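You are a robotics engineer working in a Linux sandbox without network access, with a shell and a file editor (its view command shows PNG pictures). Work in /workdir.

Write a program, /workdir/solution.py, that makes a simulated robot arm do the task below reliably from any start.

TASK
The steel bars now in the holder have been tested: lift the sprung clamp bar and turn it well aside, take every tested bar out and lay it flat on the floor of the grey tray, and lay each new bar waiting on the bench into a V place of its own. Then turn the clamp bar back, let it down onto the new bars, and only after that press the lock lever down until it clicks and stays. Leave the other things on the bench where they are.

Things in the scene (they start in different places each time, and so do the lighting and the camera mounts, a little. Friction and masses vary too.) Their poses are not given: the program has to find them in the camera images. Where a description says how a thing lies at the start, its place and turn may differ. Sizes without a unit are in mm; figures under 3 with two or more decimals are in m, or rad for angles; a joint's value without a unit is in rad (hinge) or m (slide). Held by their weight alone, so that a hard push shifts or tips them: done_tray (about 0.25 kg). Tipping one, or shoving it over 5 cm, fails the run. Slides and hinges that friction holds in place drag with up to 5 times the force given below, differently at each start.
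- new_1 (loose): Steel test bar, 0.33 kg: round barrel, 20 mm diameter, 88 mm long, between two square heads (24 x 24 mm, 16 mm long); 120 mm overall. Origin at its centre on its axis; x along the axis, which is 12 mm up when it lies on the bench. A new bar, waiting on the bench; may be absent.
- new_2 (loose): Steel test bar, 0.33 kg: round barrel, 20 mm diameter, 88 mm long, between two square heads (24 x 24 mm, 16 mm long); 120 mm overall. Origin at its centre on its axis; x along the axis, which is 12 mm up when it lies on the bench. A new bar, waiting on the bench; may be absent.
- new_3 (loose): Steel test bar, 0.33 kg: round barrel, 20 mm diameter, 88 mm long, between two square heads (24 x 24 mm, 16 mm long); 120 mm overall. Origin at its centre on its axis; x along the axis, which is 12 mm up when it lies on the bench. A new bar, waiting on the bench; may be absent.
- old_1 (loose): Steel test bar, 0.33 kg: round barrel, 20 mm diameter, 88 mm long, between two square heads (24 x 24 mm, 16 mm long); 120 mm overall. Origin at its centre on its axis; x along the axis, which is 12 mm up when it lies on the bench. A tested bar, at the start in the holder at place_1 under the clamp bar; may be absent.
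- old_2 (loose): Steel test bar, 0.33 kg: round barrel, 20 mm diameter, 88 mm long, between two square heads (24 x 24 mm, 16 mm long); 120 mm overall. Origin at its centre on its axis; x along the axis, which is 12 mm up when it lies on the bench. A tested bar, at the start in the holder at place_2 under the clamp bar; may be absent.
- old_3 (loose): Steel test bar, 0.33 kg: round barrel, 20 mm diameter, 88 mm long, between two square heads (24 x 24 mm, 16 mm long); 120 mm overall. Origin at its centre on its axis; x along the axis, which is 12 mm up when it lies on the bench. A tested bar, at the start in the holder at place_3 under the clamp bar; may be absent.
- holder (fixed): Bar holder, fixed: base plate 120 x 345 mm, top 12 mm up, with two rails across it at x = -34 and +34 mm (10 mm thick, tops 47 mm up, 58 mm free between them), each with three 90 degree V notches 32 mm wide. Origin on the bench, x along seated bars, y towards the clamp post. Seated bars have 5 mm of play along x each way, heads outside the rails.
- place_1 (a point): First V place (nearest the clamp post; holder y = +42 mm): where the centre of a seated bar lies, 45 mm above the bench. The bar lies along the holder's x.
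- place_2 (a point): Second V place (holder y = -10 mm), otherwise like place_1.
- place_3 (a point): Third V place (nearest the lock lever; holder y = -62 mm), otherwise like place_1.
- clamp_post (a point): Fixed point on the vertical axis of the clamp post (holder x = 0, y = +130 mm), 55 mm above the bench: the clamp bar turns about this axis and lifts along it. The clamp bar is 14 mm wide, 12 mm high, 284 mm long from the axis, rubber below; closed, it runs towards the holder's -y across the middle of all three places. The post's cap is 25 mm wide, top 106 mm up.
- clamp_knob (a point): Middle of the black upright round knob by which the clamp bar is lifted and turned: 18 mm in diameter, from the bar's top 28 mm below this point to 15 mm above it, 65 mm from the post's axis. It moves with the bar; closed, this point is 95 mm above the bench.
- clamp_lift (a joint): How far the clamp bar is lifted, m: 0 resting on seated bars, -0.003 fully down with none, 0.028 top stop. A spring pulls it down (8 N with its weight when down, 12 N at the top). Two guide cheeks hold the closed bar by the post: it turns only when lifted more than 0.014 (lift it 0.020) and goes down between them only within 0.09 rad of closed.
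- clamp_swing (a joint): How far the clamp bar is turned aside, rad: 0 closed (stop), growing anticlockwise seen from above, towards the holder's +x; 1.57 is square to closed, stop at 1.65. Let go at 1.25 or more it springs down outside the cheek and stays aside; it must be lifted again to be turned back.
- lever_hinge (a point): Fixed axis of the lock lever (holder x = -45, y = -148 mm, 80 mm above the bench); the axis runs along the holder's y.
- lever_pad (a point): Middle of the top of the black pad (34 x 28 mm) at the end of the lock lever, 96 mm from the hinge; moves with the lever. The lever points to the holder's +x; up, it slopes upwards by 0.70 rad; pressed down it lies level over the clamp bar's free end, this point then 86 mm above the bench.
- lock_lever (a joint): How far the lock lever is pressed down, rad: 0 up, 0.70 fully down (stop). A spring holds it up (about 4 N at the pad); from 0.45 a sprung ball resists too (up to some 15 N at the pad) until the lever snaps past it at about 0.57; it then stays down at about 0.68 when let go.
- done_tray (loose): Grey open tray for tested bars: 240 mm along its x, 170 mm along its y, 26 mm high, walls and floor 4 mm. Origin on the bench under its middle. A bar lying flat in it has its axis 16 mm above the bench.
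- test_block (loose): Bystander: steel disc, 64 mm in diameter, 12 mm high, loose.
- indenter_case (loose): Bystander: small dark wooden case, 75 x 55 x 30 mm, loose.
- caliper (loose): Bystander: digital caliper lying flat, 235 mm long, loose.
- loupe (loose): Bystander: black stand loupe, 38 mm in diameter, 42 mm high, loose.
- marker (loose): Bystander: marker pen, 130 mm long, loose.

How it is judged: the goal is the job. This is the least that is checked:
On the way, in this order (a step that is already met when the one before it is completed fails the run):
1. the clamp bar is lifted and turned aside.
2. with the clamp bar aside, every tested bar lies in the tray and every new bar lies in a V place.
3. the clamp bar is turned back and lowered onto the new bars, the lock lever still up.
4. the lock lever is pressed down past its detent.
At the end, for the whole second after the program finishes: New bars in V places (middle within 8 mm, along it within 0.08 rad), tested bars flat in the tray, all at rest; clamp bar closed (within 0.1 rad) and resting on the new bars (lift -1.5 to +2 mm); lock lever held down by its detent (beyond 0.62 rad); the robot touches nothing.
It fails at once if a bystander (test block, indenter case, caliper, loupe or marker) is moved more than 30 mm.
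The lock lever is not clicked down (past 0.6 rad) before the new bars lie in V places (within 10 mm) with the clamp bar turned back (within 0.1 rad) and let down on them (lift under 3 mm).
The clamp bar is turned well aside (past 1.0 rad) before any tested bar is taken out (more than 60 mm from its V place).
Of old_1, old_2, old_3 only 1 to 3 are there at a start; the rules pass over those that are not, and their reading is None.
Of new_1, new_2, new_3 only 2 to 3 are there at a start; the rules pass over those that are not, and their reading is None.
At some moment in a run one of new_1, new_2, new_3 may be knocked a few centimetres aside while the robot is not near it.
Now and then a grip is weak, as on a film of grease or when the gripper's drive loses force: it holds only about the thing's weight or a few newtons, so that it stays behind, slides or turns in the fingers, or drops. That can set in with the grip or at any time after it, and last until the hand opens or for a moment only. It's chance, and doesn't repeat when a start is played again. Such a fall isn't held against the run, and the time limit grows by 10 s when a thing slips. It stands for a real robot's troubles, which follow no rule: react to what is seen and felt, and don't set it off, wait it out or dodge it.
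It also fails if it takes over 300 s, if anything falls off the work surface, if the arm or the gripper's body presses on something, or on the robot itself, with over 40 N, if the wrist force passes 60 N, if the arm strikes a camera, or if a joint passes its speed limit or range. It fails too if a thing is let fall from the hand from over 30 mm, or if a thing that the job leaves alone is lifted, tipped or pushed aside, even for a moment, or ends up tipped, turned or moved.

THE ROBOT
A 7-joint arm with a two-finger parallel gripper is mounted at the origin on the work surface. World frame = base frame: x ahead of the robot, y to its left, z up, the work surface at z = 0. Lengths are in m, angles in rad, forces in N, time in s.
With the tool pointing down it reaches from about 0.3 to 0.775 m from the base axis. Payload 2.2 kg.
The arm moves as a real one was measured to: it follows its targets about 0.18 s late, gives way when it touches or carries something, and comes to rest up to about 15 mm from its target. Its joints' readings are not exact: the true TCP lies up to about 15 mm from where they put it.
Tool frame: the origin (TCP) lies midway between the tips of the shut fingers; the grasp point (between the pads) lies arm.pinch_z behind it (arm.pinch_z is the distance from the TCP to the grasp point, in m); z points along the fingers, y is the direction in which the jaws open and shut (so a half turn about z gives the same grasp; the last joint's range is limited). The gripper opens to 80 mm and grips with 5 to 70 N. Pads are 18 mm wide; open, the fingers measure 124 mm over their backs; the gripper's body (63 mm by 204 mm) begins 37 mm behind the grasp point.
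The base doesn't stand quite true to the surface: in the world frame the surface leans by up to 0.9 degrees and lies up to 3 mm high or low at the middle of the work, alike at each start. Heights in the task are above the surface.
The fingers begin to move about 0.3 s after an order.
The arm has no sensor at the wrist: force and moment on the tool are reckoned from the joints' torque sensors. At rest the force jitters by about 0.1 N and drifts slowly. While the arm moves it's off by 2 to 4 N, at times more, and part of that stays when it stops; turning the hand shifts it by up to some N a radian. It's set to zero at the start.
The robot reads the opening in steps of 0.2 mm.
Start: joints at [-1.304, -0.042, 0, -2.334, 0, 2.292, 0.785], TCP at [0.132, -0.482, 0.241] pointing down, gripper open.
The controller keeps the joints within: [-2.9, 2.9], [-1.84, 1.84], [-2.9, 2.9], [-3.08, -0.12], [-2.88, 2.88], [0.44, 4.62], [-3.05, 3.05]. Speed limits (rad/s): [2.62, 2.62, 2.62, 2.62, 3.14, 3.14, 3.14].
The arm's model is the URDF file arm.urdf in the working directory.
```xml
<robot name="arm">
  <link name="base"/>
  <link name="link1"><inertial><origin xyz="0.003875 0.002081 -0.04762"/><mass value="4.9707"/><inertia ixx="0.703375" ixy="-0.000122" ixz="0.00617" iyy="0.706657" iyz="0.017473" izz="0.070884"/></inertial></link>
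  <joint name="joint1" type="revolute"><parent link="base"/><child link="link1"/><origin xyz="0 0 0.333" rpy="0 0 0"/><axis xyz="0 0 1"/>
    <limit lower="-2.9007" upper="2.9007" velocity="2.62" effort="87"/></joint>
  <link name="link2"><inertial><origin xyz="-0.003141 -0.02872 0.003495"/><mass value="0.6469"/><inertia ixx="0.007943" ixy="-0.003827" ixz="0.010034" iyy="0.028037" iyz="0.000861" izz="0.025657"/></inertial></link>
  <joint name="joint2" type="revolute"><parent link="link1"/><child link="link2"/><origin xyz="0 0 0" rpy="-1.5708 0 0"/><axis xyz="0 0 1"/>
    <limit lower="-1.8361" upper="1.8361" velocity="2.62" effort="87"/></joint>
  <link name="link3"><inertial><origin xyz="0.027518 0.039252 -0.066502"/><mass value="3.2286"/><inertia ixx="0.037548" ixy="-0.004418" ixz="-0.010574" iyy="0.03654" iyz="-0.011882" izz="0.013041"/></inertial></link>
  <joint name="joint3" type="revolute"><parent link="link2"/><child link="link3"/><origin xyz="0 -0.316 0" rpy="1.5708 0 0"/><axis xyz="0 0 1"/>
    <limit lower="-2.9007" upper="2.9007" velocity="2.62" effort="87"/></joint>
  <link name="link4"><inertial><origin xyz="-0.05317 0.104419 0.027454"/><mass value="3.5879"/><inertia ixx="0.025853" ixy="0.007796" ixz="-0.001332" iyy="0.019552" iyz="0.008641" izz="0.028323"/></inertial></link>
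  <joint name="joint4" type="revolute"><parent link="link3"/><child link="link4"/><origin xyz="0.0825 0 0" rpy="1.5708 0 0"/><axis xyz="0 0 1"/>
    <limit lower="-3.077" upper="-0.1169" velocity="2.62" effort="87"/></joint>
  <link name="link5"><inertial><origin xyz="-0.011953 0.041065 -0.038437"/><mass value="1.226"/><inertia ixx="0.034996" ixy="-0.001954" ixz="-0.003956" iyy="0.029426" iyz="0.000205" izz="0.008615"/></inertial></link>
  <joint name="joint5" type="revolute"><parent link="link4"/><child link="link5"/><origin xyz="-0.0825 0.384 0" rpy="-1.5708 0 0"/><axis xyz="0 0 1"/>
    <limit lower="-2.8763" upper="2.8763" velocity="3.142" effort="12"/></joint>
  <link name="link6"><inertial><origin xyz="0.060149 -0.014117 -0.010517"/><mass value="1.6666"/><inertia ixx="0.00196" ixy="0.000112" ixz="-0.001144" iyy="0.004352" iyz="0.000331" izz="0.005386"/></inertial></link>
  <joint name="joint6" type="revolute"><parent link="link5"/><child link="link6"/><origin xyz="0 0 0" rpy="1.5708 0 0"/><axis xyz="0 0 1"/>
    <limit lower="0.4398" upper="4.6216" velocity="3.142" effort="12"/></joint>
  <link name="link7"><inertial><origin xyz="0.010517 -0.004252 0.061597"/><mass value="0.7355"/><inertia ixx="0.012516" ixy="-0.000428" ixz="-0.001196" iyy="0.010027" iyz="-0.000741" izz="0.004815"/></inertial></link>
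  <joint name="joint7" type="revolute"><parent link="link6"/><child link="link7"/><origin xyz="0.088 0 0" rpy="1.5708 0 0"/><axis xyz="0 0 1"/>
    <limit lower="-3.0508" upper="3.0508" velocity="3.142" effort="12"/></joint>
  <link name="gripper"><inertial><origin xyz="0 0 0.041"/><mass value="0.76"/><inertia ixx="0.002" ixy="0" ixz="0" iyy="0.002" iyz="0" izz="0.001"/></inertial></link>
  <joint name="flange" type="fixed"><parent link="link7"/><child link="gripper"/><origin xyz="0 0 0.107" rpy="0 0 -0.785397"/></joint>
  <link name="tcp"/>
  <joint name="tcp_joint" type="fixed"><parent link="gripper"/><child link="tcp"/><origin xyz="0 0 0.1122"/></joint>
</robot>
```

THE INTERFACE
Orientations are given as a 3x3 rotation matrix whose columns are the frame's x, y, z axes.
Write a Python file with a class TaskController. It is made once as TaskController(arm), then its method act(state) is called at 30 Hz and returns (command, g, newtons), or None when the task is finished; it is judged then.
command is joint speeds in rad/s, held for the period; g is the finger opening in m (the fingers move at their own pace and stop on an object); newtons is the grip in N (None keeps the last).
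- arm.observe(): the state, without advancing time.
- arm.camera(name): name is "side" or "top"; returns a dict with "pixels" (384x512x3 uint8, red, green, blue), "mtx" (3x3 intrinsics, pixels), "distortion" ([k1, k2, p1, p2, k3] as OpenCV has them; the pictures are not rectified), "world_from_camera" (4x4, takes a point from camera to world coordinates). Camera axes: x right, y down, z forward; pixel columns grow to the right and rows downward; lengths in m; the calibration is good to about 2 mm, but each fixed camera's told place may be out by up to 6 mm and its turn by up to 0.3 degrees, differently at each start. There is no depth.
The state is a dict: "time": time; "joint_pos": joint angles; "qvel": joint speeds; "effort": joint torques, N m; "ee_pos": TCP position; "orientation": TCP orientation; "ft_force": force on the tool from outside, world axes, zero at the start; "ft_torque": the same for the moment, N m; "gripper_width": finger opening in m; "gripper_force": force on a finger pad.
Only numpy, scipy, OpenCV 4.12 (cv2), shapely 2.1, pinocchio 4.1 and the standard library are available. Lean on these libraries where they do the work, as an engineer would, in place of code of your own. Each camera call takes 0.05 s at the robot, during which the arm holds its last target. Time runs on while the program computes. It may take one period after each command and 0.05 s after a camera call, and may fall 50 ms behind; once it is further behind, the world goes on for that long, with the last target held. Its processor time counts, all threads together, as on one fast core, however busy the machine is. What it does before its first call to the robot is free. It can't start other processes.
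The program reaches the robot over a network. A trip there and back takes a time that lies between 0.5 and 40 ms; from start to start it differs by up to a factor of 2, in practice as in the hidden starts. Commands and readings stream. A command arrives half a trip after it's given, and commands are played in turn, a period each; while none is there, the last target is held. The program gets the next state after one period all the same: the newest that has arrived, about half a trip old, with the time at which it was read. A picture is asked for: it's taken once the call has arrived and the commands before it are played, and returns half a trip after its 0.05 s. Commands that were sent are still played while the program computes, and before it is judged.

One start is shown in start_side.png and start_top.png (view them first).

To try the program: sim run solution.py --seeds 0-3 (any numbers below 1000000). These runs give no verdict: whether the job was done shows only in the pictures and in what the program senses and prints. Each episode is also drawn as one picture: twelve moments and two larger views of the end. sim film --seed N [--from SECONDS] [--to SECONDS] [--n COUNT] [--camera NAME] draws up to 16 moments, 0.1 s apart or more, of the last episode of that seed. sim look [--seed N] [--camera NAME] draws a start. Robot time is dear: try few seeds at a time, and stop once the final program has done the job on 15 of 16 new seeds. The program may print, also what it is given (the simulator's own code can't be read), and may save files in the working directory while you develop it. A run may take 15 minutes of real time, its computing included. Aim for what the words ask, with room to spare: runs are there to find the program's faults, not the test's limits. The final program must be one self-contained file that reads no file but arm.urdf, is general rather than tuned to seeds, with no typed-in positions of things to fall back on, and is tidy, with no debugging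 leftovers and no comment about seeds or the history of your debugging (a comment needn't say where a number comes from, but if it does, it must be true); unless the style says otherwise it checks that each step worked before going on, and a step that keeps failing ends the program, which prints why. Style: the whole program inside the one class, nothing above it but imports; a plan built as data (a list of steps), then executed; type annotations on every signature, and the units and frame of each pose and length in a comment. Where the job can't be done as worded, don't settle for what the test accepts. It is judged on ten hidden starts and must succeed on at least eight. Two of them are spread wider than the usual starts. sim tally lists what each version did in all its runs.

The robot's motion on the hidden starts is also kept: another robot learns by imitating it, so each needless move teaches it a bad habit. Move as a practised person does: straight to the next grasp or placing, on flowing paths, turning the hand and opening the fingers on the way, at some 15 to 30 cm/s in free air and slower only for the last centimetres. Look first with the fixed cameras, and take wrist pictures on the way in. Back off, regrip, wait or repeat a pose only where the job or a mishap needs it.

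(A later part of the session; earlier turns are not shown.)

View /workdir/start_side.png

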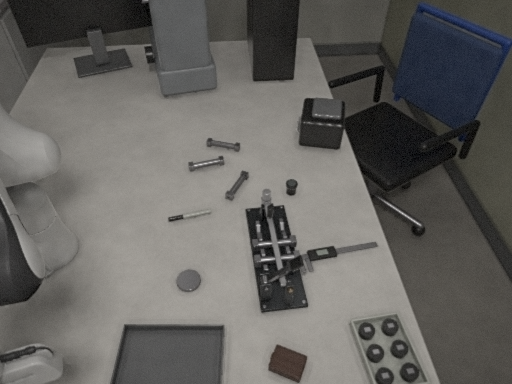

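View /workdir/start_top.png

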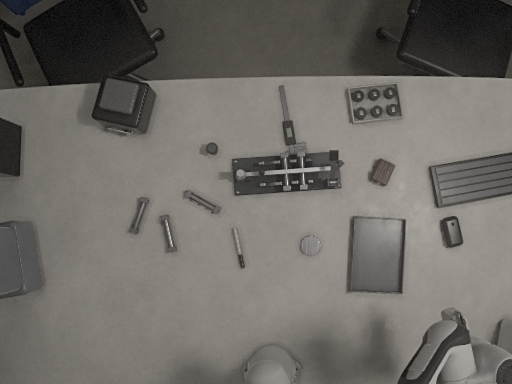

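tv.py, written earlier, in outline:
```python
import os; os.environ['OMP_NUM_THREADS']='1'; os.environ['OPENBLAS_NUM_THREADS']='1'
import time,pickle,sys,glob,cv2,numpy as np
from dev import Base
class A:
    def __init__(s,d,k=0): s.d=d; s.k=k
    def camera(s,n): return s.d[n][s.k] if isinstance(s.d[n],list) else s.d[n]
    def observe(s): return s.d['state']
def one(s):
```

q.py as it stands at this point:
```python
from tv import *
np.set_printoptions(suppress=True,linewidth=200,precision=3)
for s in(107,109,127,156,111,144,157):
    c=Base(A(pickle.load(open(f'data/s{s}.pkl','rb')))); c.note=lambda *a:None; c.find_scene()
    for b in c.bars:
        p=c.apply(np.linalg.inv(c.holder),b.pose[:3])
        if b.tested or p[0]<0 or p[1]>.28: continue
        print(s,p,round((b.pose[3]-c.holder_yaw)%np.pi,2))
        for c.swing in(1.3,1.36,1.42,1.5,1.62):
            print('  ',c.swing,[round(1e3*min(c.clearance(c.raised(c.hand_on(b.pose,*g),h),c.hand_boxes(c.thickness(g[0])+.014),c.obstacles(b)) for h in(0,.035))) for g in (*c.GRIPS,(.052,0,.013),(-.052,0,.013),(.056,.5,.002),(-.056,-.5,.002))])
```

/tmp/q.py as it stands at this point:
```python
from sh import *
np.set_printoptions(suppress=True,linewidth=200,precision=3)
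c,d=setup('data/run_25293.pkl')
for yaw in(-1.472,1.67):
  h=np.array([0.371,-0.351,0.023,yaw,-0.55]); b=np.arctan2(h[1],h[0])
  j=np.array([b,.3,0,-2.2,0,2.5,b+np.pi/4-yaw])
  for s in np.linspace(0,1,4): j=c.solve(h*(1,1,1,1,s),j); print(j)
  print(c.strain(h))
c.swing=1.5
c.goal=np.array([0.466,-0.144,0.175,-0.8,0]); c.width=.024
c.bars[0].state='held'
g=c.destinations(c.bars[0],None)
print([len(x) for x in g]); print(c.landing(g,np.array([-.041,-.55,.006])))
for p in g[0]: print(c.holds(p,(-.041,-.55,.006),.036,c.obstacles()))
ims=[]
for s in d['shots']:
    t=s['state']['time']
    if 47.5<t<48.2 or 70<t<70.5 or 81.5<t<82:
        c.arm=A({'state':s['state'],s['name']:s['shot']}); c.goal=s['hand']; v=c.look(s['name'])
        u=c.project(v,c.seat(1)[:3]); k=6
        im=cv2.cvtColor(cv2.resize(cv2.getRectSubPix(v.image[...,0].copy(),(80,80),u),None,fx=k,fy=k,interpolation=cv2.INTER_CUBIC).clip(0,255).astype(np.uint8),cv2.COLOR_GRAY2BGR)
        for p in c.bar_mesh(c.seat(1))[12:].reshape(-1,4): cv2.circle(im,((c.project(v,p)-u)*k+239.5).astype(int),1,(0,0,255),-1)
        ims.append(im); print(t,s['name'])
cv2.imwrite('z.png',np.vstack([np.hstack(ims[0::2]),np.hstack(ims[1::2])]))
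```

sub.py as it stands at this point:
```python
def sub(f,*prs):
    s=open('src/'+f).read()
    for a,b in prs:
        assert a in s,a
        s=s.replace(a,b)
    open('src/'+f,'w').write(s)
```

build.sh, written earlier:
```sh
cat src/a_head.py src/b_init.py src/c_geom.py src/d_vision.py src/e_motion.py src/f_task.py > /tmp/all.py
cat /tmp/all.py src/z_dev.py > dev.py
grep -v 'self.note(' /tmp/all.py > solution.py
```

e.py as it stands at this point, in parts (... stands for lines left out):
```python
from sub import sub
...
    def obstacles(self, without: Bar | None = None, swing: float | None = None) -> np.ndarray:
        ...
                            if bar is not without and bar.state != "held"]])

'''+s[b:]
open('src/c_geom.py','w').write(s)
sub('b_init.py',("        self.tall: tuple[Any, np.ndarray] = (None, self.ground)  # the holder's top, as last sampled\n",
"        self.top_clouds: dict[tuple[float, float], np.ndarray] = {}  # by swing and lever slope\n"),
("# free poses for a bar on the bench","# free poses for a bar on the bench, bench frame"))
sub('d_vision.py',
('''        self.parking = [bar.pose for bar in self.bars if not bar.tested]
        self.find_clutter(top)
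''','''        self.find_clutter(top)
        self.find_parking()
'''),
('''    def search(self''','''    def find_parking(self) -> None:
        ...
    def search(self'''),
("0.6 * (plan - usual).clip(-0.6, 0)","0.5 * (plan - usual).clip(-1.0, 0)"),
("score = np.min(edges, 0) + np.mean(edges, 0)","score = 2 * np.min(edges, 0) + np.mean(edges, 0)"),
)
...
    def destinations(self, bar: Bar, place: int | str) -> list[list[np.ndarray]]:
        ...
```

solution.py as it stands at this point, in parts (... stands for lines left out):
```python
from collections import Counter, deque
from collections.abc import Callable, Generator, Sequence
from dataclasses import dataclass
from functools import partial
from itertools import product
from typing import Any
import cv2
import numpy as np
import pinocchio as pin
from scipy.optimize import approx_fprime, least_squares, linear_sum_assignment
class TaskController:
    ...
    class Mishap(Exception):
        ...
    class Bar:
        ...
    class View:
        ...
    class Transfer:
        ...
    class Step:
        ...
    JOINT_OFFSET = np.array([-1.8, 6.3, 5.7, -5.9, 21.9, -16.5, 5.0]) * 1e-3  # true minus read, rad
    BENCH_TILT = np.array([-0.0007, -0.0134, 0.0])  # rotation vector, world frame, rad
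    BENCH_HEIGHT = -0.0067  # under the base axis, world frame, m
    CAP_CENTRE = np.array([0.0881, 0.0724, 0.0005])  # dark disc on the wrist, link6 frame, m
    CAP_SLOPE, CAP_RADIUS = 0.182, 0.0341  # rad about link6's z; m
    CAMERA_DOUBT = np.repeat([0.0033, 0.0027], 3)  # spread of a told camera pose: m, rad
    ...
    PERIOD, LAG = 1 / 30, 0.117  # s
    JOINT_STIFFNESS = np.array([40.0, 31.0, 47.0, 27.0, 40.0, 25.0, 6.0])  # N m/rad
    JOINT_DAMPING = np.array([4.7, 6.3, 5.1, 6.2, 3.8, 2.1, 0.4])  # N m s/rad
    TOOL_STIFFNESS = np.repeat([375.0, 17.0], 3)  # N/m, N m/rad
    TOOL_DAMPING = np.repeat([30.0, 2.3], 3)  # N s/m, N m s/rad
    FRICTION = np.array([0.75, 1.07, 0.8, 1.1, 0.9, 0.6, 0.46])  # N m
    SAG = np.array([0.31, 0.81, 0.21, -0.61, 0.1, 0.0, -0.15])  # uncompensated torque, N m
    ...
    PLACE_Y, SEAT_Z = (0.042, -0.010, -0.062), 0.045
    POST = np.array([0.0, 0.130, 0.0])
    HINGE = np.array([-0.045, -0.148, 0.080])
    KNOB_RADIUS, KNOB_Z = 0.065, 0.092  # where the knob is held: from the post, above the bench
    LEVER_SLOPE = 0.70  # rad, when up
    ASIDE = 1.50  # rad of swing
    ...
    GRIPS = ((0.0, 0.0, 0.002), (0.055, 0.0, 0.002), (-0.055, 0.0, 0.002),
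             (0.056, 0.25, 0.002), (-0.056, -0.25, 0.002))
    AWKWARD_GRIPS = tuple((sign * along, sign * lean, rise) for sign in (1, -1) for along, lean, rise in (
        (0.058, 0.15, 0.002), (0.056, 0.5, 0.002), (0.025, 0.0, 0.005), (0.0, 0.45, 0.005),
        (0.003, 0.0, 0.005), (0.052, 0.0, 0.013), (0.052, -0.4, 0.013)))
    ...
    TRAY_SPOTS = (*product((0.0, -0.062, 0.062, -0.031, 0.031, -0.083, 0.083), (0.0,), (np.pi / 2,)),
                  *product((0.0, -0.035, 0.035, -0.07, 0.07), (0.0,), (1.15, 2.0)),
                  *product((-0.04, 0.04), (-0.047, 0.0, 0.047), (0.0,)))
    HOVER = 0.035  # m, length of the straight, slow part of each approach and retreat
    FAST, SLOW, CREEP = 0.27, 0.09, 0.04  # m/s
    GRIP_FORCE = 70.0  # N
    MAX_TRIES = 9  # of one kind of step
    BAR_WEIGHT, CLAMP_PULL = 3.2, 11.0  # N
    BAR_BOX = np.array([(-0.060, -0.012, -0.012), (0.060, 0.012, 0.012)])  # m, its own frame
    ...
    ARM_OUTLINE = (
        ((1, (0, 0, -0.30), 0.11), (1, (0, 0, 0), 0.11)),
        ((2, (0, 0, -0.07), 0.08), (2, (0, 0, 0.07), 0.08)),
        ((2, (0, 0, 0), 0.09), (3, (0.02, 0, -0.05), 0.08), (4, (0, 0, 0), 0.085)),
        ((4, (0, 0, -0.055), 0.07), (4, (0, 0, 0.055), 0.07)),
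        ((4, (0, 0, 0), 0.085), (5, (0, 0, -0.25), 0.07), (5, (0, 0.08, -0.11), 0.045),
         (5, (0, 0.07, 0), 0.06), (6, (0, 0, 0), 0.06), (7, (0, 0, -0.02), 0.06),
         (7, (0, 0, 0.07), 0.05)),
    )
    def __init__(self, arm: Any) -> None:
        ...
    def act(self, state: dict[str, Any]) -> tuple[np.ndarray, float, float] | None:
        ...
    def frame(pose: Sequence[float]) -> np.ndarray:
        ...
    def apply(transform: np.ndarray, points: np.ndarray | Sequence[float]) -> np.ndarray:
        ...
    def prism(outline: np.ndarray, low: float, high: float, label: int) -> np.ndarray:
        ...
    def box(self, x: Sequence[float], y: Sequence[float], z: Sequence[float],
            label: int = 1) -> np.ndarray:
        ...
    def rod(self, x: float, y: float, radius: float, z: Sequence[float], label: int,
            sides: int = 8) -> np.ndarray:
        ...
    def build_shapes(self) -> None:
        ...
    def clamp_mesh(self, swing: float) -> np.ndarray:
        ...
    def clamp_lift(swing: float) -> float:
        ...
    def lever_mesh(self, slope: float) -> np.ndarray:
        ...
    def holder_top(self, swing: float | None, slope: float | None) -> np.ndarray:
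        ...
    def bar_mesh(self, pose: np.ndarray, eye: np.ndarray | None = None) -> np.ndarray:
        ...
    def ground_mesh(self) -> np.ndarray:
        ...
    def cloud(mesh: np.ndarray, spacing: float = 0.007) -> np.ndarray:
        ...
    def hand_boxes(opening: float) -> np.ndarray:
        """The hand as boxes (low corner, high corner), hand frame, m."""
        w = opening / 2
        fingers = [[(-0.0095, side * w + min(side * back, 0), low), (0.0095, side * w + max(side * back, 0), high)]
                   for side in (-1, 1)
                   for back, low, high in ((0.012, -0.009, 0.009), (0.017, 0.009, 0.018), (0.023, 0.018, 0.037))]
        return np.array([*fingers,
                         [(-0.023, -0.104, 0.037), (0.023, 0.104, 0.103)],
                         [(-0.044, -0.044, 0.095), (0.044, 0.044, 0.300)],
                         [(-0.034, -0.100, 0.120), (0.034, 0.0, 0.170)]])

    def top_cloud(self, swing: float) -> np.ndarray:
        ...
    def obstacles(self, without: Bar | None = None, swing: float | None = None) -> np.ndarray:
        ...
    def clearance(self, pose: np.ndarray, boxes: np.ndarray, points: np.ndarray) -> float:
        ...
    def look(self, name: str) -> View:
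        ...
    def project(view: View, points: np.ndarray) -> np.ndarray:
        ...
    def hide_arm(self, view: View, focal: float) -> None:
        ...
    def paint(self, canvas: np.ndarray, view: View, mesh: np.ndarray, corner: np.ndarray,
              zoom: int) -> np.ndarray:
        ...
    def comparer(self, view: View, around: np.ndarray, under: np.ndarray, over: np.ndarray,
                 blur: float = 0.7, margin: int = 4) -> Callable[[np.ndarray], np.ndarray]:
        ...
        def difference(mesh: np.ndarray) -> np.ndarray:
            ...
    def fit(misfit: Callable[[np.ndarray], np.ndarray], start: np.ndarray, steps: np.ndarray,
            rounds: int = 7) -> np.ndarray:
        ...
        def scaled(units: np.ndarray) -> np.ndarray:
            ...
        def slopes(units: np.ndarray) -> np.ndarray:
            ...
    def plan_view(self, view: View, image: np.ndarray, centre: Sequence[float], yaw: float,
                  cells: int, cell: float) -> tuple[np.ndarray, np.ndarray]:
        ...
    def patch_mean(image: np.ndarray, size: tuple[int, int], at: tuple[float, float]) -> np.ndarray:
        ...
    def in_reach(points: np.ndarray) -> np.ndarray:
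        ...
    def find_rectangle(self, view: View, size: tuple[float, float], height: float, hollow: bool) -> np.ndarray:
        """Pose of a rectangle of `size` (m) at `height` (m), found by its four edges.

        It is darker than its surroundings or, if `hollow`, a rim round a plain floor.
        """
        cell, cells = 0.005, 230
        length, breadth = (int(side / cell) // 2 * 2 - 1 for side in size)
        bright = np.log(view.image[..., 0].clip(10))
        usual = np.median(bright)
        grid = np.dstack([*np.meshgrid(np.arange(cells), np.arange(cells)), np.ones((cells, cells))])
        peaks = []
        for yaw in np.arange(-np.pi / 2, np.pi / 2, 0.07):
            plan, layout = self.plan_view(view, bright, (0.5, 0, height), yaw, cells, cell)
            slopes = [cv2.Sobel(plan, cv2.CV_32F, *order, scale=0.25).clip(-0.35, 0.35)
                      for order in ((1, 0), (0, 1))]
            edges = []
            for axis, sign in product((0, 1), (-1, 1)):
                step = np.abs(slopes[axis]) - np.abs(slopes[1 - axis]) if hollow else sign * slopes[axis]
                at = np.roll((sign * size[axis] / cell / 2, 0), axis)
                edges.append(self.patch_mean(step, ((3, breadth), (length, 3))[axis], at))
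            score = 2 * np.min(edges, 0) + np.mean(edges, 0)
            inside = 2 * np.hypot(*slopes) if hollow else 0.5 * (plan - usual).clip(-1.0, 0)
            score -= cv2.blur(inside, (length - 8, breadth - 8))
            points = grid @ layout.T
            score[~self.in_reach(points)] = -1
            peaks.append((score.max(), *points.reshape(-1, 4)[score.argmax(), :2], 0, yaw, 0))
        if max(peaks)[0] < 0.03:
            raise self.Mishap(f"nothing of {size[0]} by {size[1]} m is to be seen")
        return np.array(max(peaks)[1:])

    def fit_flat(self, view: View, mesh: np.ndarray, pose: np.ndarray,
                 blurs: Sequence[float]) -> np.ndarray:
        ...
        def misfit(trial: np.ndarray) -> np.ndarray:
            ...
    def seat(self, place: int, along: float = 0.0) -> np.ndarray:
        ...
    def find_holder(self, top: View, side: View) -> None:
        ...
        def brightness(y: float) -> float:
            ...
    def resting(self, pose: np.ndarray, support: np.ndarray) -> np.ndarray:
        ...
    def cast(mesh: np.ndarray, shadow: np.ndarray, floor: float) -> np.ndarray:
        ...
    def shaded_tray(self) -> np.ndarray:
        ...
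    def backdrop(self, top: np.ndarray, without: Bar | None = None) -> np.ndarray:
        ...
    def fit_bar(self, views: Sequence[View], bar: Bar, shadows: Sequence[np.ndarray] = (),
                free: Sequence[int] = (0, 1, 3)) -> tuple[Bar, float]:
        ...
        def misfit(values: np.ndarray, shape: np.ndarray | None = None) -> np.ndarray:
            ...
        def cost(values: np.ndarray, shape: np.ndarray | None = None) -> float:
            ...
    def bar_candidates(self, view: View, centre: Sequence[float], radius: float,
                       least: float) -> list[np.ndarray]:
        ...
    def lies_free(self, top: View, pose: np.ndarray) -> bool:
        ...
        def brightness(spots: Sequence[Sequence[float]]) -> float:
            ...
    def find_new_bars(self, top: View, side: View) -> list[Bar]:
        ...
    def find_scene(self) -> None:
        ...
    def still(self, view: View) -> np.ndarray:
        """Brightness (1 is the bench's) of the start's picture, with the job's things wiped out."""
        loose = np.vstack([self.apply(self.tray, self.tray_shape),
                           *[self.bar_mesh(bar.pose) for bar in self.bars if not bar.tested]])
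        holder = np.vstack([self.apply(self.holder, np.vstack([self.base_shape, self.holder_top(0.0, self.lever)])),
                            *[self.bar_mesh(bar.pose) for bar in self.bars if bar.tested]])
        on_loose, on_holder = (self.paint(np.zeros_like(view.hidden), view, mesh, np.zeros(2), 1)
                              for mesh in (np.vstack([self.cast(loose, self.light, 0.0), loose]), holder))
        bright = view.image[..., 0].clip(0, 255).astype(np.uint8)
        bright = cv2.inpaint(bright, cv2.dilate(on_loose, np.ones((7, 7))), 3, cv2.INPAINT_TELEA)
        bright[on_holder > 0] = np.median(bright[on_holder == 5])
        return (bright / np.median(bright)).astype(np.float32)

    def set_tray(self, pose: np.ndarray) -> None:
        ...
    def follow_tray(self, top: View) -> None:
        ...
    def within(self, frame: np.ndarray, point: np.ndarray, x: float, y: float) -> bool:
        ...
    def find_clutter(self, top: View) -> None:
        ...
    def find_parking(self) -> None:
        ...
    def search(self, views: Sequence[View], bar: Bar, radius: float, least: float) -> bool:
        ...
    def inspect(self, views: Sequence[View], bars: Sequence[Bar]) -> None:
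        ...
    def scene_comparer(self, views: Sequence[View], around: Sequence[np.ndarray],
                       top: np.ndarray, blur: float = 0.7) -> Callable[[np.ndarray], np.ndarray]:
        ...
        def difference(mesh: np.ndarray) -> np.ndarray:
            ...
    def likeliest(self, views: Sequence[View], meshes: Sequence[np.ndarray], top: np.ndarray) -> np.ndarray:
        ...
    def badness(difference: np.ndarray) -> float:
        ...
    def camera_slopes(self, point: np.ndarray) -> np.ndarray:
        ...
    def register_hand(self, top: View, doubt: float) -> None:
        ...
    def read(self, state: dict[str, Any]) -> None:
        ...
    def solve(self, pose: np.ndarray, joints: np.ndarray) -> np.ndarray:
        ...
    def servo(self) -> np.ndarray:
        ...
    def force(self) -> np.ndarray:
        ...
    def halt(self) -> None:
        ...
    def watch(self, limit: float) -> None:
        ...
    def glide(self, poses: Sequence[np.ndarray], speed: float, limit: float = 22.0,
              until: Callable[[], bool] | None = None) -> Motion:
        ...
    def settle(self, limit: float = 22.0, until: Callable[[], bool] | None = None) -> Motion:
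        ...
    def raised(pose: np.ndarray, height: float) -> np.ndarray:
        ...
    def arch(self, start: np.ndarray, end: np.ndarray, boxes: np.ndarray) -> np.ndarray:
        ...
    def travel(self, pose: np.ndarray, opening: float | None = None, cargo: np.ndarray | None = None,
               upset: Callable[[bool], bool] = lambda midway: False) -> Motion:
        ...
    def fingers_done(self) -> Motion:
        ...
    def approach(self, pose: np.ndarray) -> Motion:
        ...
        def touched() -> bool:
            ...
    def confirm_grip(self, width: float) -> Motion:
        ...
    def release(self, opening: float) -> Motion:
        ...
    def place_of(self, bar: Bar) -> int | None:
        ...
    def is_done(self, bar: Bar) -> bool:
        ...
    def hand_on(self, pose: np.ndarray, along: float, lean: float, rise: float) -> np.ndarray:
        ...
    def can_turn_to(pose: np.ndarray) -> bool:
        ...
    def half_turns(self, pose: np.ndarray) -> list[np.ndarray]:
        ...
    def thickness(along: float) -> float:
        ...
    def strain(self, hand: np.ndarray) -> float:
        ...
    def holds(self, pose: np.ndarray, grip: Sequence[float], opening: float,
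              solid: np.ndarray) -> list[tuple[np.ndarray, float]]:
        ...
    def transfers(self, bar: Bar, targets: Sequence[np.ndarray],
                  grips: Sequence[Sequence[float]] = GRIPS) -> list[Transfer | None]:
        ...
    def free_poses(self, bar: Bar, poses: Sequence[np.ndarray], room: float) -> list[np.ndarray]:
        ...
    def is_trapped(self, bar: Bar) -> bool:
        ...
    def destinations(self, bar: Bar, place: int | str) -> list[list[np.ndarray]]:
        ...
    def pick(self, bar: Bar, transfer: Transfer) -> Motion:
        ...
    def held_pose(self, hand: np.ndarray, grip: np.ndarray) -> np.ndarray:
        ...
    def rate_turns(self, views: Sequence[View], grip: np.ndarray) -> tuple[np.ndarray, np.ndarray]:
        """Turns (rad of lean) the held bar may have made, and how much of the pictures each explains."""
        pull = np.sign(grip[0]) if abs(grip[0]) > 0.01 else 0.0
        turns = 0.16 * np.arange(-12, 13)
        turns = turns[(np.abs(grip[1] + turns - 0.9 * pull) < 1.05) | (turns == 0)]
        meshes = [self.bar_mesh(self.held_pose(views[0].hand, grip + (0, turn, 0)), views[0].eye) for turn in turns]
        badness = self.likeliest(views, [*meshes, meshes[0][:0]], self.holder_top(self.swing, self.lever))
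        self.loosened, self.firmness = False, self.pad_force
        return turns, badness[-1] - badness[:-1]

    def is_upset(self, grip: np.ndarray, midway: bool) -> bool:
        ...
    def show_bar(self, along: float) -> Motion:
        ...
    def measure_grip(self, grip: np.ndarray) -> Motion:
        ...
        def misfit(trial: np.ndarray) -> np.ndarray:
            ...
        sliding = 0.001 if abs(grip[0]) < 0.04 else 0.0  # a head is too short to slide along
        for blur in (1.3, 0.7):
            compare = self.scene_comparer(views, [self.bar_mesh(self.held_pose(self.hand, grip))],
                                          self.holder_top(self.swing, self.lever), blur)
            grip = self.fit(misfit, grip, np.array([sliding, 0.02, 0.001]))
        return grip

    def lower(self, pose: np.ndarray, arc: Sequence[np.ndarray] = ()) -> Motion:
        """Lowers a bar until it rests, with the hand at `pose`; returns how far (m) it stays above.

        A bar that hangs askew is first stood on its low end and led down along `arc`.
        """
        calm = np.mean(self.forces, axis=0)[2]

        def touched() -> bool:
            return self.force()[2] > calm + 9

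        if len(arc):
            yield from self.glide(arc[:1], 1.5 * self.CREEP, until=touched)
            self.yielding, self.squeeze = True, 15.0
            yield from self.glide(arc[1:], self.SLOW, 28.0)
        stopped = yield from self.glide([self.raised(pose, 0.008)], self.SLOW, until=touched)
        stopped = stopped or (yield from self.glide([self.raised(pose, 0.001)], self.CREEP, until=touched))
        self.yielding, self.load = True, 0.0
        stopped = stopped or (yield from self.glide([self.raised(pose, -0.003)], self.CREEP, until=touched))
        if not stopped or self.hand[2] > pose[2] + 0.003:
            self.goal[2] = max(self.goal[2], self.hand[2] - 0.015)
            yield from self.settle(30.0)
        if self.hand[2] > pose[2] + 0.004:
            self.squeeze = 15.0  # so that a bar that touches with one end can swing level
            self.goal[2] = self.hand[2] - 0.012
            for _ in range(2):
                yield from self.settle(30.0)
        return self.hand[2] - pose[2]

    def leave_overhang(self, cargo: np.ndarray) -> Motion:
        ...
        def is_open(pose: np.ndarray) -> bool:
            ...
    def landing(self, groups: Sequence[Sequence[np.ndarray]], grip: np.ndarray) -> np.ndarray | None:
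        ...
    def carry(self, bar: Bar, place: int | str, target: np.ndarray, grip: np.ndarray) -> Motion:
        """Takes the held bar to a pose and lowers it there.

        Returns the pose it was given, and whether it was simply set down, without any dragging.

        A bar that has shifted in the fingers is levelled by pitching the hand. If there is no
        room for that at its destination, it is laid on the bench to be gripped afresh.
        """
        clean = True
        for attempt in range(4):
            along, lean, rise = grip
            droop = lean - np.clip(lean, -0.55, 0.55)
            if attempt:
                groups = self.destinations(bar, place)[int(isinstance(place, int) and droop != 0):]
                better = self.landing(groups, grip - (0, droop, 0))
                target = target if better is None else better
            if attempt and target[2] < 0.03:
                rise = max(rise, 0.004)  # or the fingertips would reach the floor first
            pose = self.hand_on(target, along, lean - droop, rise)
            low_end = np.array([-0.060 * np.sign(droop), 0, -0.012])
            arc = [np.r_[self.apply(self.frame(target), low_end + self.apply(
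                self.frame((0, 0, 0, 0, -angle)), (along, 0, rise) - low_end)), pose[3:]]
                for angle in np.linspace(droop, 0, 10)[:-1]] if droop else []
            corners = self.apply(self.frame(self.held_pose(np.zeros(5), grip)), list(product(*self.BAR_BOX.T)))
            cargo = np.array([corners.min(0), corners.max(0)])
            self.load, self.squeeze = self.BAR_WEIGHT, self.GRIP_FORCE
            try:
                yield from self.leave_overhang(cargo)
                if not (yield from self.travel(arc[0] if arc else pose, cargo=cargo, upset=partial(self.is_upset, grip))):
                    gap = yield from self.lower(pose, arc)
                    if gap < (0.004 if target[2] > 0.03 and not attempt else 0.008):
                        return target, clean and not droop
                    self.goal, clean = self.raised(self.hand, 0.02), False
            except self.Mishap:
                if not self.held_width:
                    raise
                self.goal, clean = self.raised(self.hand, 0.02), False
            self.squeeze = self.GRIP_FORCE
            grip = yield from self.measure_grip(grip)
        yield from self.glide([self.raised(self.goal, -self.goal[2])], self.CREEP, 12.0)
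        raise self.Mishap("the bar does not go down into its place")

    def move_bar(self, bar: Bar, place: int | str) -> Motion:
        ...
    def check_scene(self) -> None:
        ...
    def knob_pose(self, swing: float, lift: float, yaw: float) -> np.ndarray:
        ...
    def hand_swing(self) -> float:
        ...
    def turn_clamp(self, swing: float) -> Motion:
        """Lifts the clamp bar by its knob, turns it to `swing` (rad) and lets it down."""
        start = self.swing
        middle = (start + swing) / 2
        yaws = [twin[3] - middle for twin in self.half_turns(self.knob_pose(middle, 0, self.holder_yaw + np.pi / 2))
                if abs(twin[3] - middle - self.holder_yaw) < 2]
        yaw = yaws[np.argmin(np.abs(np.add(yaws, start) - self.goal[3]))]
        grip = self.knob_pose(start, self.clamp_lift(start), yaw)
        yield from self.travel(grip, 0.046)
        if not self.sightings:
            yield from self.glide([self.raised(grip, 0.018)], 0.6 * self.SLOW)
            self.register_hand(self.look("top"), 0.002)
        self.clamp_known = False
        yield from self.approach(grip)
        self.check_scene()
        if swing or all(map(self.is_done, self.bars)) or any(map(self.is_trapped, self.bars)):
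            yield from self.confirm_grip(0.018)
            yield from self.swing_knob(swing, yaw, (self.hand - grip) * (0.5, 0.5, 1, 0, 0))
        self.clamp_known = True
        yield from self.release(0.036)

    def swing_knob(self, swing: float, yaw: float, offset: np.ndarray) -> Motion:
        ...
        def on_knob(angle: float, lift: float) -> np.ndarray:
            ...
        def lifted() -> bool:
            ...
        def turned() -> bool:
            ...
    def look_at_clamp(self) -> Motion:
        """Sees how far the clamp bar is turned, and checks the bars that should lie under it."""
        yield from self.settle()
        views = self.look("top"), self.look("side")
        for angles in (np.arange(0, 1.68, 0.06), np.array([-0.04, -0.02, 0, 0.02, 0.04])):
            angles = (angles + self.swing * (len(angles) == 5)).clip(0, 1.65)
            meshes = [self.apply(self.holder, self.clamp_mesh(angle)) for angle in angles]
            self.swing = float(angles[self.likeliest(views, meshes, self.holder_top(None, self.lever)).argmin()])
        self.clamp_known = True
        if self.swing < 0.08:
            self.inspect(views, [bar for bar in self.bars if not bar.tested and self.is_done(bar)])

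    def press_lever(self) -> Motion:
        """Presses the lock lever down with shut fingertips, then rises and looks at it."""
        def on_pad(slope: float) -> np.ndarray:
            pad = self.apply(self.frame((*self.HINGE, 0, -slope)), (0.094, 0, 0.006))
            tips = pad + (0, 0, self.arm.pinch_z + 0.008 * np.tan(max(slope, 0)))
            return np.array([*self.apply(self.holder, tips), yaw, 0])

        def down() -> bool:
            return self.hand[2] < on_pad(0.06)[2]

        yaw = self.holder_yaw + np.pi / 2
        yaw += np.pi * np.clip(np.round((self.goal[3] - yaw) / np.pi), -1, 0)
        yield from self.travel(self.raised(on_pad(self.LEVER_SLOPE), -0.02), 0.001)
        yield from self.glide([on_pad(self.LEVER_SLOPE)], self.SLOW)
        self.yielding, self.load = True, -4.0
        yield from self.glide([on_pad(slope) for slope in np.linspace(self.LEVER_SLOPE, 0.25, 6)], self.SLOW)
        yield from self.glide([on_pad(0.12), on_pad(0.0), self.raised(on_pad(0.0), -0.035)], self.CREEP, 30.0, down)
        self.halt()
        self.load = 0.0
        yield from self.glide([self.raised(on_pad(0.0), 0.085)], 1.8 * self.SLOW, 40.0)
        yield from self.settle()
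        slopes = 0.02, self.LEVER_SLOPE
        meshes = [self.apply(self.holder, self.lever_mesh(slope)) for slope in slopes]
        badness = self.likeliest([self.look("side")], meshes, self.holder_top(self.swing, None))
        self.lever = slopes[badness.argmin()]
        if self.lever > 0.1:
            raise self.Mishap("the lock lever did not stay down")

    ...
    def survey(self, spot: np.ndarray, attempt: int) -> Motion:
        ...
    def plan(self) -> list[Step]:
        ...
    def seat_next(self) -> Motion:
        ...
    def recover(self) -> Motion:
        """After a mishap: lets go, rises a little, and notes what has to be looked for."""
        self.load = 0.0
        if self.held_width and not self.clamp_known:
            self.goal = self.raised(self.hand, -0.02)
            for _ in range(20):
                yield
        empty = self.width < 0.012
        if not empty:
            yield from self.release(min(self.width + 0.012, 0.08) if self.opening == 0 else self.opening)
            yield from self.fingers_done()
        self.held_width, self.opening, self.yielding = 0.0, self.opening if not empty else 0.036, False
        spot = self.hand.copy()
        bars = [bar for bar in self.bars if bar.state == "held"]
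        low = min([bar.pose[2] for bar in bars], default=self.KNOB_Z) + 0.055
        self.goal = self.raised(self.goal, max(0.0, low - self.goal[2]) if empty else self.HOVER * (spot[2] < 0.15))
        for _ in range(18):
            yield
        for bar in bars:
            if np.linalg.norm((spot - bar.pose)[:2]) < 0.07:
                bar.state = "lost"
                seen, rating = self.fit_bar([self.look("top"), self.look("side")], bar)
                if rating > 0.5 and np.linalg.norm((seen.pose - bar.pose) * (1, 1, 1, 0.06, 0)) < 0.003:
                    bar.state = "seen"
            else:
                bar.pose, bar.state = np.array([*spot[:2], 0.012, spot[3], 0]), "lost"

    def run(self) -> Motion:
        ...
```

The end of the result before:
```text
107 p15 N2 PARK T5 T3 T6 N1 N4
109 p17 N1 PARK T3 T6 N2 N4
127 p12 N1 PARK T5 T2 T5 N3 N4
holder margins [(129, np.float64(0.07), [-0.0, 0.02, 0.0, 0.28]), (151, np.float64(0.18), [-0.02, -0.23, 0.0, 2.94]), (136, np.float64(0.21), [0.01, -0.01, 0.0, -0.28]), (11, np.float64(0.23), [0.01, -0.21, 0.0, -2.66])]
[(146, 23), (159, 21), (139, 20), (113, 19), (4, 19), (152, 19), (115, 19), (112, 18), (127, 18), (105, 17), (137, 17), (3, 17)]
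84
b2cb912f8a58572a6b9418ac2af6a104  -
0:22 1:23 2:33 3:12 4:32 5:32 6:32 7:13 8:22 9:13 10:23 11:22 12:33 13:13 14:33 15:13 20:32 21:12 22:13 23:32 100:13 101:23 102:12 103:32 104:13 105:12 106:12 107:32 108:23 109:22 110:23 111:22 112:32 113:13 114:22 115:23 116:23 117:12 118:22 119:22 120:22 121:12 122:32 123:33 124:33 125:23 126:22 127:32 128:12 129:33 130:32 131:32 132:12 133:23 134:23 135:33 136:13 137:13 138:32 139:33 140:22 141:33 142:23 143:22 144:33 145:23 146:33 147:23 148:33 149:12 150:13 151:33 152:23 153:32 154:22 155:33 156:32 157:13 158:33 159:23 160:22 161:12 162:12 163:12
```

```bash
cd /workdir && cat > q.py <<'E'
from tv import *
from itertools import product
V=list(product((0,.5,1,2),(1,2),(.3,.6,1),(.6,1.)))
def one(s):
    c=Base(A(pickle.load(open(f'data/s{s}.pkl','rb')))); c.note=lambda *a:None
    view=c.look('top'); c.find_holder(view,c.look('side')); ctr=c.apply(c.holder,(0,-.0175,0))[:2]; ty=c.holder_yaw+np.pi/2
    size=(.345,.12); cell,cells=.005,230; length,breadth=(int(x/cell)//2*2-1 for x in size)
    bright=np.log(view.image[...,0].clip(10)); usual=np.median(bright); grid=np.dstack([*np.meshgrid(np.arange(cells),np.arange(cells)),np.ones((cells,cells))])
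    B=np.full((len(V),2),-9.)
    for yaw in np.arange(-np.pi/2,np.pi/2,.07):
        plan,layout=c.plan_view(view,bright,(.5,0,.012),yaw,cells,cell)
        sl=[cv2.Sobel(plan,cv2.CV_32F,*o,scale=.25).clip(-.35,.35) for o in((1,0),(0,1))]
        E=[c.patch_mean(sg*sl[ax],((3,breadth),(length,3))[ax],np.roll((sg*size[ax]/cell/2,0),ax)) for ax,sg in product((0,1),(-1,1))]
        P=grid@layout.T; ok=c.in_reach(P); near=(np.linalg.norm(P[...,:2]-ctr,axis=2)<.02)&(abs(np.sin(yaw-ty))<.12)
        far=ok&((np.linalg.norm(P[...,:2]-ctr,axis=2)>.03)|(abs(np.sin(yaw-ty))>.16))
        mn,me=np.min(E,0),np.mean(E,0); D={k:cv2.blur((plan-usual).clip(-k,0),(length-8,breadth-8)) for k in(.6,1.)}
        for i,(a,b,d,k) in enumerate(V):
            sc=(a*mn+b*me-d*D[k])/(a+b+d)
            B[i]=np.maximum(B[i],(sc[near].max(initial=-9),sc[far].max()))
    return B[:,0]-B[:,1]
if __name__=='__main__':
    from multiprocessing import Pool
    S=sorted(int(f[6:-4]) for f in glob.glob('data/s[0-9]*.pkl')); R=np.array(Pool(4).map(one,S))
    for i in np.argsort(-R.min(0))[:8].tolist()+[V.index((2,1,.6,1.)),V.index((1,1,.6,.6))]: print(V[i],np.sort(R[:,i])[:4].round(3),[S[j] for j in np.argsort(R[:,i])[:4]],np.median(R[:,i]).round(3))
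E
python q.py
```

```text
(0, 2, 0.3, 1.0) [0.045 0.045 0.048 0.048] [151, 103, 145, 129] 0.076
(0.5, 2, 0.6, 1.0) [0.043 0.049 0.052 0.054] [151, 129, 145, 103] 0.08
(0.5, 1, 0.3, 1.0) [0.038 0.047 0.054 0.057] [129, 151, 142, 116] 0.087
(1, 2, 0.6, 1.0) [0.038 0.047 0.054 0.057] [129, 151, 142, 116] 0.087
(1, 2, 1, 1.0) [0.038 0.04  0.05  0.054] [129, 151, 116, 11] 0.078
(0, 2, 0.6, 1.0) [0.038 0.044 0.044 0.048] [151, 145, 103, 129] 0.069
(0, 1, 0.3, 1.0) [0.038 0.044 0.044 0.048] [151, 145, 103, 129] 0.069
(0.5, 1, 0.6, 1.0) [0.037 0.037 0.047 0.051] [151, 129, 116, 11] 0.074
(2, 1, 0.6, 1.0) [0.02  0.047 0.05  0.05 ] [129, 116, 11, 142] 0.092
(1, 1, 0.6, 0.6) [0.024 0.031 0.031 0.037] [129, 151, 142, 11] 0.082
```

```bash
cd /workdir && cat > e.py <<'E'
from sub import sub
sub('d_vision.py',("0.5 * (plan - usual).clip(-1.0, 0)","0.3 * (plan - usual).clip(-1.0, 0)"),
("score = 2 * np.min(edges, 0) + np.mean(edges, 0)","score = 0.5 * np.min(edges, 0) + np.mean(edges, 0)"),
("inside = 2 * np.hypot","inside = 1.5 * np.hypot"),
('''        holder = np.vstack([self.apply(self.holder, np.vstack([self.base_shape, self.holder_top(0.0, self.lever)])),
''','''        empty = np.vstack([self.base_shape, self.holder_top(0.0, self.lever)])
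        holder = np.vstack([self.apply(self.holder, empty),
'''))
sub('c_geom.py',('''        w = opening / 2
        fingers = [[(-0.0095, side * w + min(side * back, 0), low), (0.0095, side * w + max(side * back, 0), high)]
                   for side in (-1, 1)
                   for back, low, high in ((0.012, -0.009, 0.009), (0.017, 0.009, 0.018), (0.023, 0.018, 0.037))]
        return np.array([*fingers,
''','''        steps = (0.012, -0.009, 0.009), (0.017, 0.009, 0.018), (0.023, 0.018, 0.037)
        finger = np.array([[(-0.0095, opening / 2, low), (0.0095, opening / 2 + thickness, high)]
                           for thickness, low, high in steps])
        return np.array([*finger, *np.sort(finger * (1, -1, 1), axis=1),
'''))
sub('f_task.py',
('''        meshes = [self.bar_mesh(self.held_pose(views[0].hand, grip + (0, turn, 0)), views[0].eye) for turn in turns]
''','''        meshes = [self.bar_mesh(self.held_pose(views[0].hand, grip + (0, turn, 0)), views[0].eye)
                  for turn in turns]
'''),
('''            low_end = np.array([-0.060 * np.sign(droop), 0, -0.012])
            arc = [np.r_[self.apply(self.frame(target), low_end + self.apply(
                self.frame((0, 0, 0, 0, -angle)), (along, 0, rise) - low_end)), pose[3:]]
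                for angle in np.linspace(droop, 0, 10)[:-1]] if droop else []
            corners = self.apply(self.frame(self.held_pose(np.zeros(5), grip)), list(product(*self.BAR_BOX.T)))
''','''            arc = self.laying_arc(target, pose, droop) if droop else []
            in_hand = self.frame(self.held_pose(np.zeros(5), grip))
            corners = self.apply(in_hand, list(product(*self.BAR_BOX.T)))
'''),
('''    def lower(self''','''    def laying_arc(self, target: np.ndarray, pose: np.ndarray, droop: float) -> list[np.ndarray]:
        """Hand poses, leading to `pose`, that tip a bar down about its low end onto `target`.

        The bar starts `droop` (rad) off level and turns between the fingers.
        """
        low_end = self.frame(target) @ self.frame((-0.060 * np.sign(droop), 0, -0.012, 0, 0))
        grasp = self.apply(np.linalg.inv(low_end), pose[:3])
        return [np.r_[self.apply(low_end @ self.frame((0, 0, 0, 0, -angle)), grasp), pose[3:]]
                for angle in np.linspace(droop, 0, 10)[:-1]]

    def lower(self'''),
('''                if not (yield from self.travel(arc[0] if arc else pose, cargo=cargo, upset=partial(self.is_upset, grip))):
''','''                upset = partial(self.is_upset, grip)
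                if not (yield from self.travel(arc[0] if arc else pose, cargo=cargo, upset=upset)):
'''),
('''        yaws = [twin[3] - middle for twin in self.half_turns(self.knob_pose(middle, 0, self.holder_yaw + np.pi / 2))
                if abs(twin[3] - middle - self.holder_yaw) < 2]
''','''        twins = self.half_turns(self.knob_pose(middle, 0, self.holder_yaw + np.pi / 2))
        yaws = [twin[3] - middle for twin in twins if abs(twin[3] - middle - self.holder_yaw) < 2]
'''),
('''        for angles in (np.arange(0, 1.68, 0.06), np.array([-0.04, -0.02, 0, 0.02, 0.04])):
            angles = (angles + self.swing * (len(angles) == 5)).clip(0, 1.65)
''','''        self.swing = 0.0
        for changes in (np.arange(0, 1.68, 0.06), np.linspace(-0.04, 0.04, 5)):
            angles = (self.swing + changes).clip(0, 1.65)
'''),
('''            self.swing = float(angles[self.likeliest(views, meshes, self.holder_top(None, self.lever)).argmin()])
''','''            badness = self.likeliest(views, meshes, self.holder_top(None, self.lever))
            self.swing = float(angles[badness.argmin()])
'''),
('''        yield from self.glide([on_pad(0.12), on_pad(0.0), self.raised(on_pad(0.0), -0.035)], self.CREEP, 30.0, down)
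''','''        beyond = self.raised(on_pad(0.0), -0.035)  # the arm gives way, so it has to aim lower
        yield from self.glide([on_pad(0.12), on_pad(0.0), beyond], self.CREEP, 30.0, down)
'''),
('''        self.goal = self.raised(self.goal, max(0.0, low - self.goal[2]) if empty else self.HOVER * (spot[2] < 0.15))
''','''        rise = max(0.0, low - self.goal[2]) if empty else self.HOVER * (spot[2] < 0.15)
        self.goal = self.raised(self.goal, rise)
'''),
('''                if rating > 0.5 and np.linalg.norm((seen.pose - bar.pose) * (1, 1, 1, 0.06, 0)) < 0.003:''',
 '''                if rating > 0.4 and np.linalg.norm((seen.pose - bar.pose) * (1, 1, 1, 0.06, 0)) < 0.003:'''),
)
E
python e.py; sh build.sh; awk 'length>110' solution.py; python tv.py > tv.log; sed 's/H\[.*al//' tv.log | awk '{printf "%s:%s%s ",$1,$5,$7}' | md5sum; grep -o '\] \[[0-9./-]*\]' tv.log | sort | sed -n '1,3p'; grep -o '/[0-9.]*\] 0' tv.log | sort | tail -1; python dry.py | head -4; sim run dev.py --seeds 23,107,129,154 | cut -c1-170
```

```text
    def find_rectangle(self, view: View, size: tuple[float, float], height: float, hollow: bool) -> np.ndarray:
d724133af048ce9ff6f40d0883a9dc2e  -
] [0.19/0.05]
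] [0.20/0.04]
] [0.21/0.05]
/0.09] 0
107 p15 N2 PARK T5 T3 T6 N1 N4
109 p17 N1 PARK T3 T6 N2 N4
127 p12 N1 PARK T5 T2 T5 N3 N4
holder margins [(151, np.float64(0.08), [-0.02, -0.23, 0.0, 2.94]), (103, np.float64(0.11), [-0.03, -0.23, 0.0, 0.14]), (129, np.float64(0.11), [-0.02, -0.0, 0.0, 2.87]), (136, np.float64(0.12), [-0.0, -0.21, 0.0, -3.01])]
seed 23: ran (57.48 s, 3.88 s of it while the program computed)
  peaks (forces smoothed over 0.04 s; joint_speed as a share of its limit): {'wrist_N': 23.86, 'joint_speed': 0.49}
  printed:
    5.7 cap [ 0.629 -0.019  0.409] [0.6 3.4] [0.6 3.4]
    6.4 cap [ 0.629 -0.016  0.372] [0.7 4.1] [0.2 1.3]
    9.8 transfer [ 0.624 -0.041  0.045] [ 0.496 -0.407  0.016] (-0.055, 0.0, 0.002) 5.0
    16.7 cap [ 0.488 -0.349  0.302] [2.1 3.4] [ 1.6 -0.9]
    16.7 transfer [ 0.62  -0.093  0.045] [ 0.434 -0.415  0.016] (0.0, 0.0, 0.002) 2.2
    23.9 transfer [ 0.61  -0.144  0.045] [ 0.557 -0.399  0.016] (0.056, 0.25, 0.002) 6.1
    31.3 transfer [0.556 0.368 0.012] [ 0.617 -0.093  0.045] (0.0, 0.0, 0.002) 1.2
    40.2 transfer [0.51  0.258 0.012] [ 0.625 -0.041  0.045] (0.055, 0.0, 0.002) 4.1
    43.4 inspect 2 False placed [ 0.617 -0.093  0.045  2.985 -0.   ] [-4.   0.   0.8  0.  11.1] 0.43
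    48.9 inspect 2 False placed [ 0.625 -0.041  0.045  2.985 -0.   ] [ -2.8   0.    1.4   0.  -10.1] 0.4
    Done: the new bars are clamped and locked, the tested ones lie in the tray.
    run_44875
seed 107: ran (61.8 s, 3.81 s of it while the program computed)
  peaks (forces smoothed over 0.04 s; joint_speed as a share of its limit): {'wrist_N': 24.99, 'joint_speed': 0.43}
  printed:
    1.2 transfer [0.559 0.241 0.012] [0.559 0.361 0.012] (0.055, 0.0, 0.002) 2.5
    7.1 cap [0.611 0.223 0.294] [0.3 6.5] [0.3 6.5]
    12.3 cap rejected (28.526569366455078, 32.3467903137207) (28.432025909423828, 29.483264923095703)
    15.7 transfer [0.484 0.077 0.045] [ 0.483 -0.295  0.016] (-0.055, 0.0, 0.002) 5.2
    21.7 transfer [0.474 0.026 0.045] [ 0.421 -0.288  0.016] (0.0, 0.0, 0.002) 2.6
    28.9 transfer [ 0.469 -0.026  0.045] [ 0.544 -0.303  0.016] (0.056, 0.25, 0.002) 6.0
    36.3 transfer [0.395 0.349 0.012] [0.476 0.026 0.045] (0.0, 0.0, 0.002) 1.5
    44.7 transfer [0.557 0.362 0.012] [0.482 0.078 0.045] (-0.055, 0.0, 0.002) 3.8
    53.2 inspect 2 False placed [ 0.482  0.078  0.045 -0.127  0.   ] [ 2.9  0.  -1.2  0.  -7.8] 0.44
    Done: the new bars are clamped and locked, the tested ones lie in the tray.
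    run_99949
seed 129: ran (63.87 s, 4.53 s of it while the program computed)
  peaks (forces smoothed over 0.04 s; joint_speed as a share of its limit): {'wrist_N': 24.03, 'joint_speed': 0.48}
  printed:
    5.5 cap [ 0.58  -0.029  0.41 ] [ 3.2 -1.5] [ 3.2 -1.5]
    9.7 transfer [ 0.582 -0.051  0.045] [ 0.335 -0.266  0.016] (-0.055, 0.0, 0.002) 4.9
    13.2 turn side [-0.05  0.    0.  ] [19.] [ 0 -1  1  0  0  0  0  0  0 -1 -2  9 19]
    13.2 turn top [-0.05  0.    0.  ] [434.] [  0   0   0   0  19  95 169 232 314 347 392 423 434]
    15.3 cap [ 0.331 -0.322  0.302] [3.1 0.7] [-0.3  2.1]
    15.4 transfer [ 0.591 -0.102  0.045] [ 0.274 -0.257  0.016] (0.0, 0.0, 0.002) 2.1
    18.6 inspect 2 True placed [ 0.335 -0.266  0.016  1.429  0.   ] [  0.8  -4.    0.  -19.6   0. ] 0.59
    22.7 transfer [ 0.603 -0.153  0.045] [ 0.397 -0.275  0.016] (0.056, 0.25, 0.002) 5.6
    26.2 inspect 2 True placed [ 0.274 -0.257  0.016  1.429  0.   ] [ 0.8 -2.6  0.  -2.1  0. ] 0.62
    30.1 transfer [0.536 0.396 0.012] [ 0.592 -0.102  0.045] (0.0, 0.0, 0.002) 1.7
    38.8 transfer [0.306 0.356 0.012] [ 0.583 -0.051  0.045] (-0.055, 0.0, 0.002) 4.5
    41.5 inspect 1 False seen [0.306 0.356 0.012 0.906 0.   ] [0. 0. 0. 0. 0.] nan
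    46.5 transfer [0.543 0.221 0.012] [ 0.602 -0.153  0.045] (0.056, 0.25, 0.002) 4.8
    Done: the new bars are clamped and locked, the tested ones lie in the tray.
    run_48857
seed 154: ran (56.09 s, 5.22 s of it while the program computed)
  peaks (forces smoothed over 0.04 s; joint_speed as a share of its limit): {'wrist_N': 25.01, 'joint_speed': 0.49}
  printed:
    6.6 cap [0.5   0.084 0.41 ] [ 6.9 -2. ] [ 6.9 -2. ]
    7.4 cap [0.504 0.083 0.372] [ 7.  -1.7] [ 1.3 -0. ]
    7.4 inspect 2 False seen [0.517 0.414 0.012 2.659 0.   ] [-0.2 -2.9  0.  12.1  0. ] 0.39
    7.4 inspect 2 False seen [0.412 0.41  0.012 1.486 0.   ] [-0.4 -3.2  0.  -5.   0. ] 0.39
    10.5 down 1.471 [-2.3 -2.5  0.2  0.4  6.8] [-5.6 -2.8  2.9]
    10.8 transfer [0.511 0.01  0.045] [ 0.471 -0.292  0.016] (0.0, 0.0, 0.002) 1.7
    12.9 inspect 2 False seen [0.517 0.414 0.012 2.659 0.   ] [ 0.5 -2.7  0.   6.4  0. ] 0.32
    12.9 inspect 2 False seen [0.412 0.41  0.012 1.486 0.   ] [-0.3 -3.4  0.   4.4  0. ] 0.37
    16.7 inspect 2 False seen [0.412 0.41  0.012 1.486 0.   ] [-0.8 -6.2  0.  10.3  0. ] 0.45
    16.7 search [0.416 0.399 0.012 1.571 0.   ] [0.41  0.401 0.012 1.495 0.   ] 0.47
    16.7 transfer [ 0.516 -0.042  0.045] [ 0.41  -0.304  0.016] (0.056, 0.25, 0.002) 7.0
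    24.2 cap rejected (23.265256881713867, 26.86295509338379) (19.989770889282227, 28.107696533203125)
    24.3 transfer [0.517 0.414 0.012] [0.51  0.01  0.045] (0.0, 0.0, 0.002) 1.5
    29.2 inspect 2 False seen [0.41  0.401 0.012 1.495 0.   ] [ 0.3 -5.   0.  -9.8  0. ] 0.54
    34.6 search [0.406 0.397 0.012 1.571 0.   ] [0.411 0.403 0.012 1.5   0.   ] 0.46
    34.6 transfer [0.411 0.403 0.012] [0.502 0.061 0.045] (-0.055, 0.0, 0.002) 5.4
    39.7 turn side [-0.05 -0.    0.  ] [13.] [-1  2  5  9 14 14 14 47 27 14 14 13 13]
    39.7 turn top [-0.05 -0.    0.  ] [0.] [1 0 0 0 0 0 0 0 0 0 0 0 0]
    42.0 measured [-0.054  0.269  0.004]
    42.6 turn side [-0.05  0.27  0.  ] [109.] [  7  15  17  14  11   9  10  13  24  63 203 221 109]
    47.5 inspect 2 False placed [0.502 0.061 0.045 0.165 0.   ] [-3.7  0.  -2.3  0.   9.4] 0.47
    50.5 down 0.031 [  2.3  -1.7  -0.2 -11.8   0.1] [ 1.8 -2.4  0.5]
    Done: the new bars are clamped and locked, the tested ones lie in the tray.
    run_93317
seed 23 drawn, picture: /workdir/pics/film_128_23.png
seed 107 drawn, picture: /workdir/pics/film_128_107.png
seed 129 drawn, picture: /workdir/pics/film_128_129.png
seed 154 drawn, picture: /workdir/pics/film_128_154.png
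4 run
```

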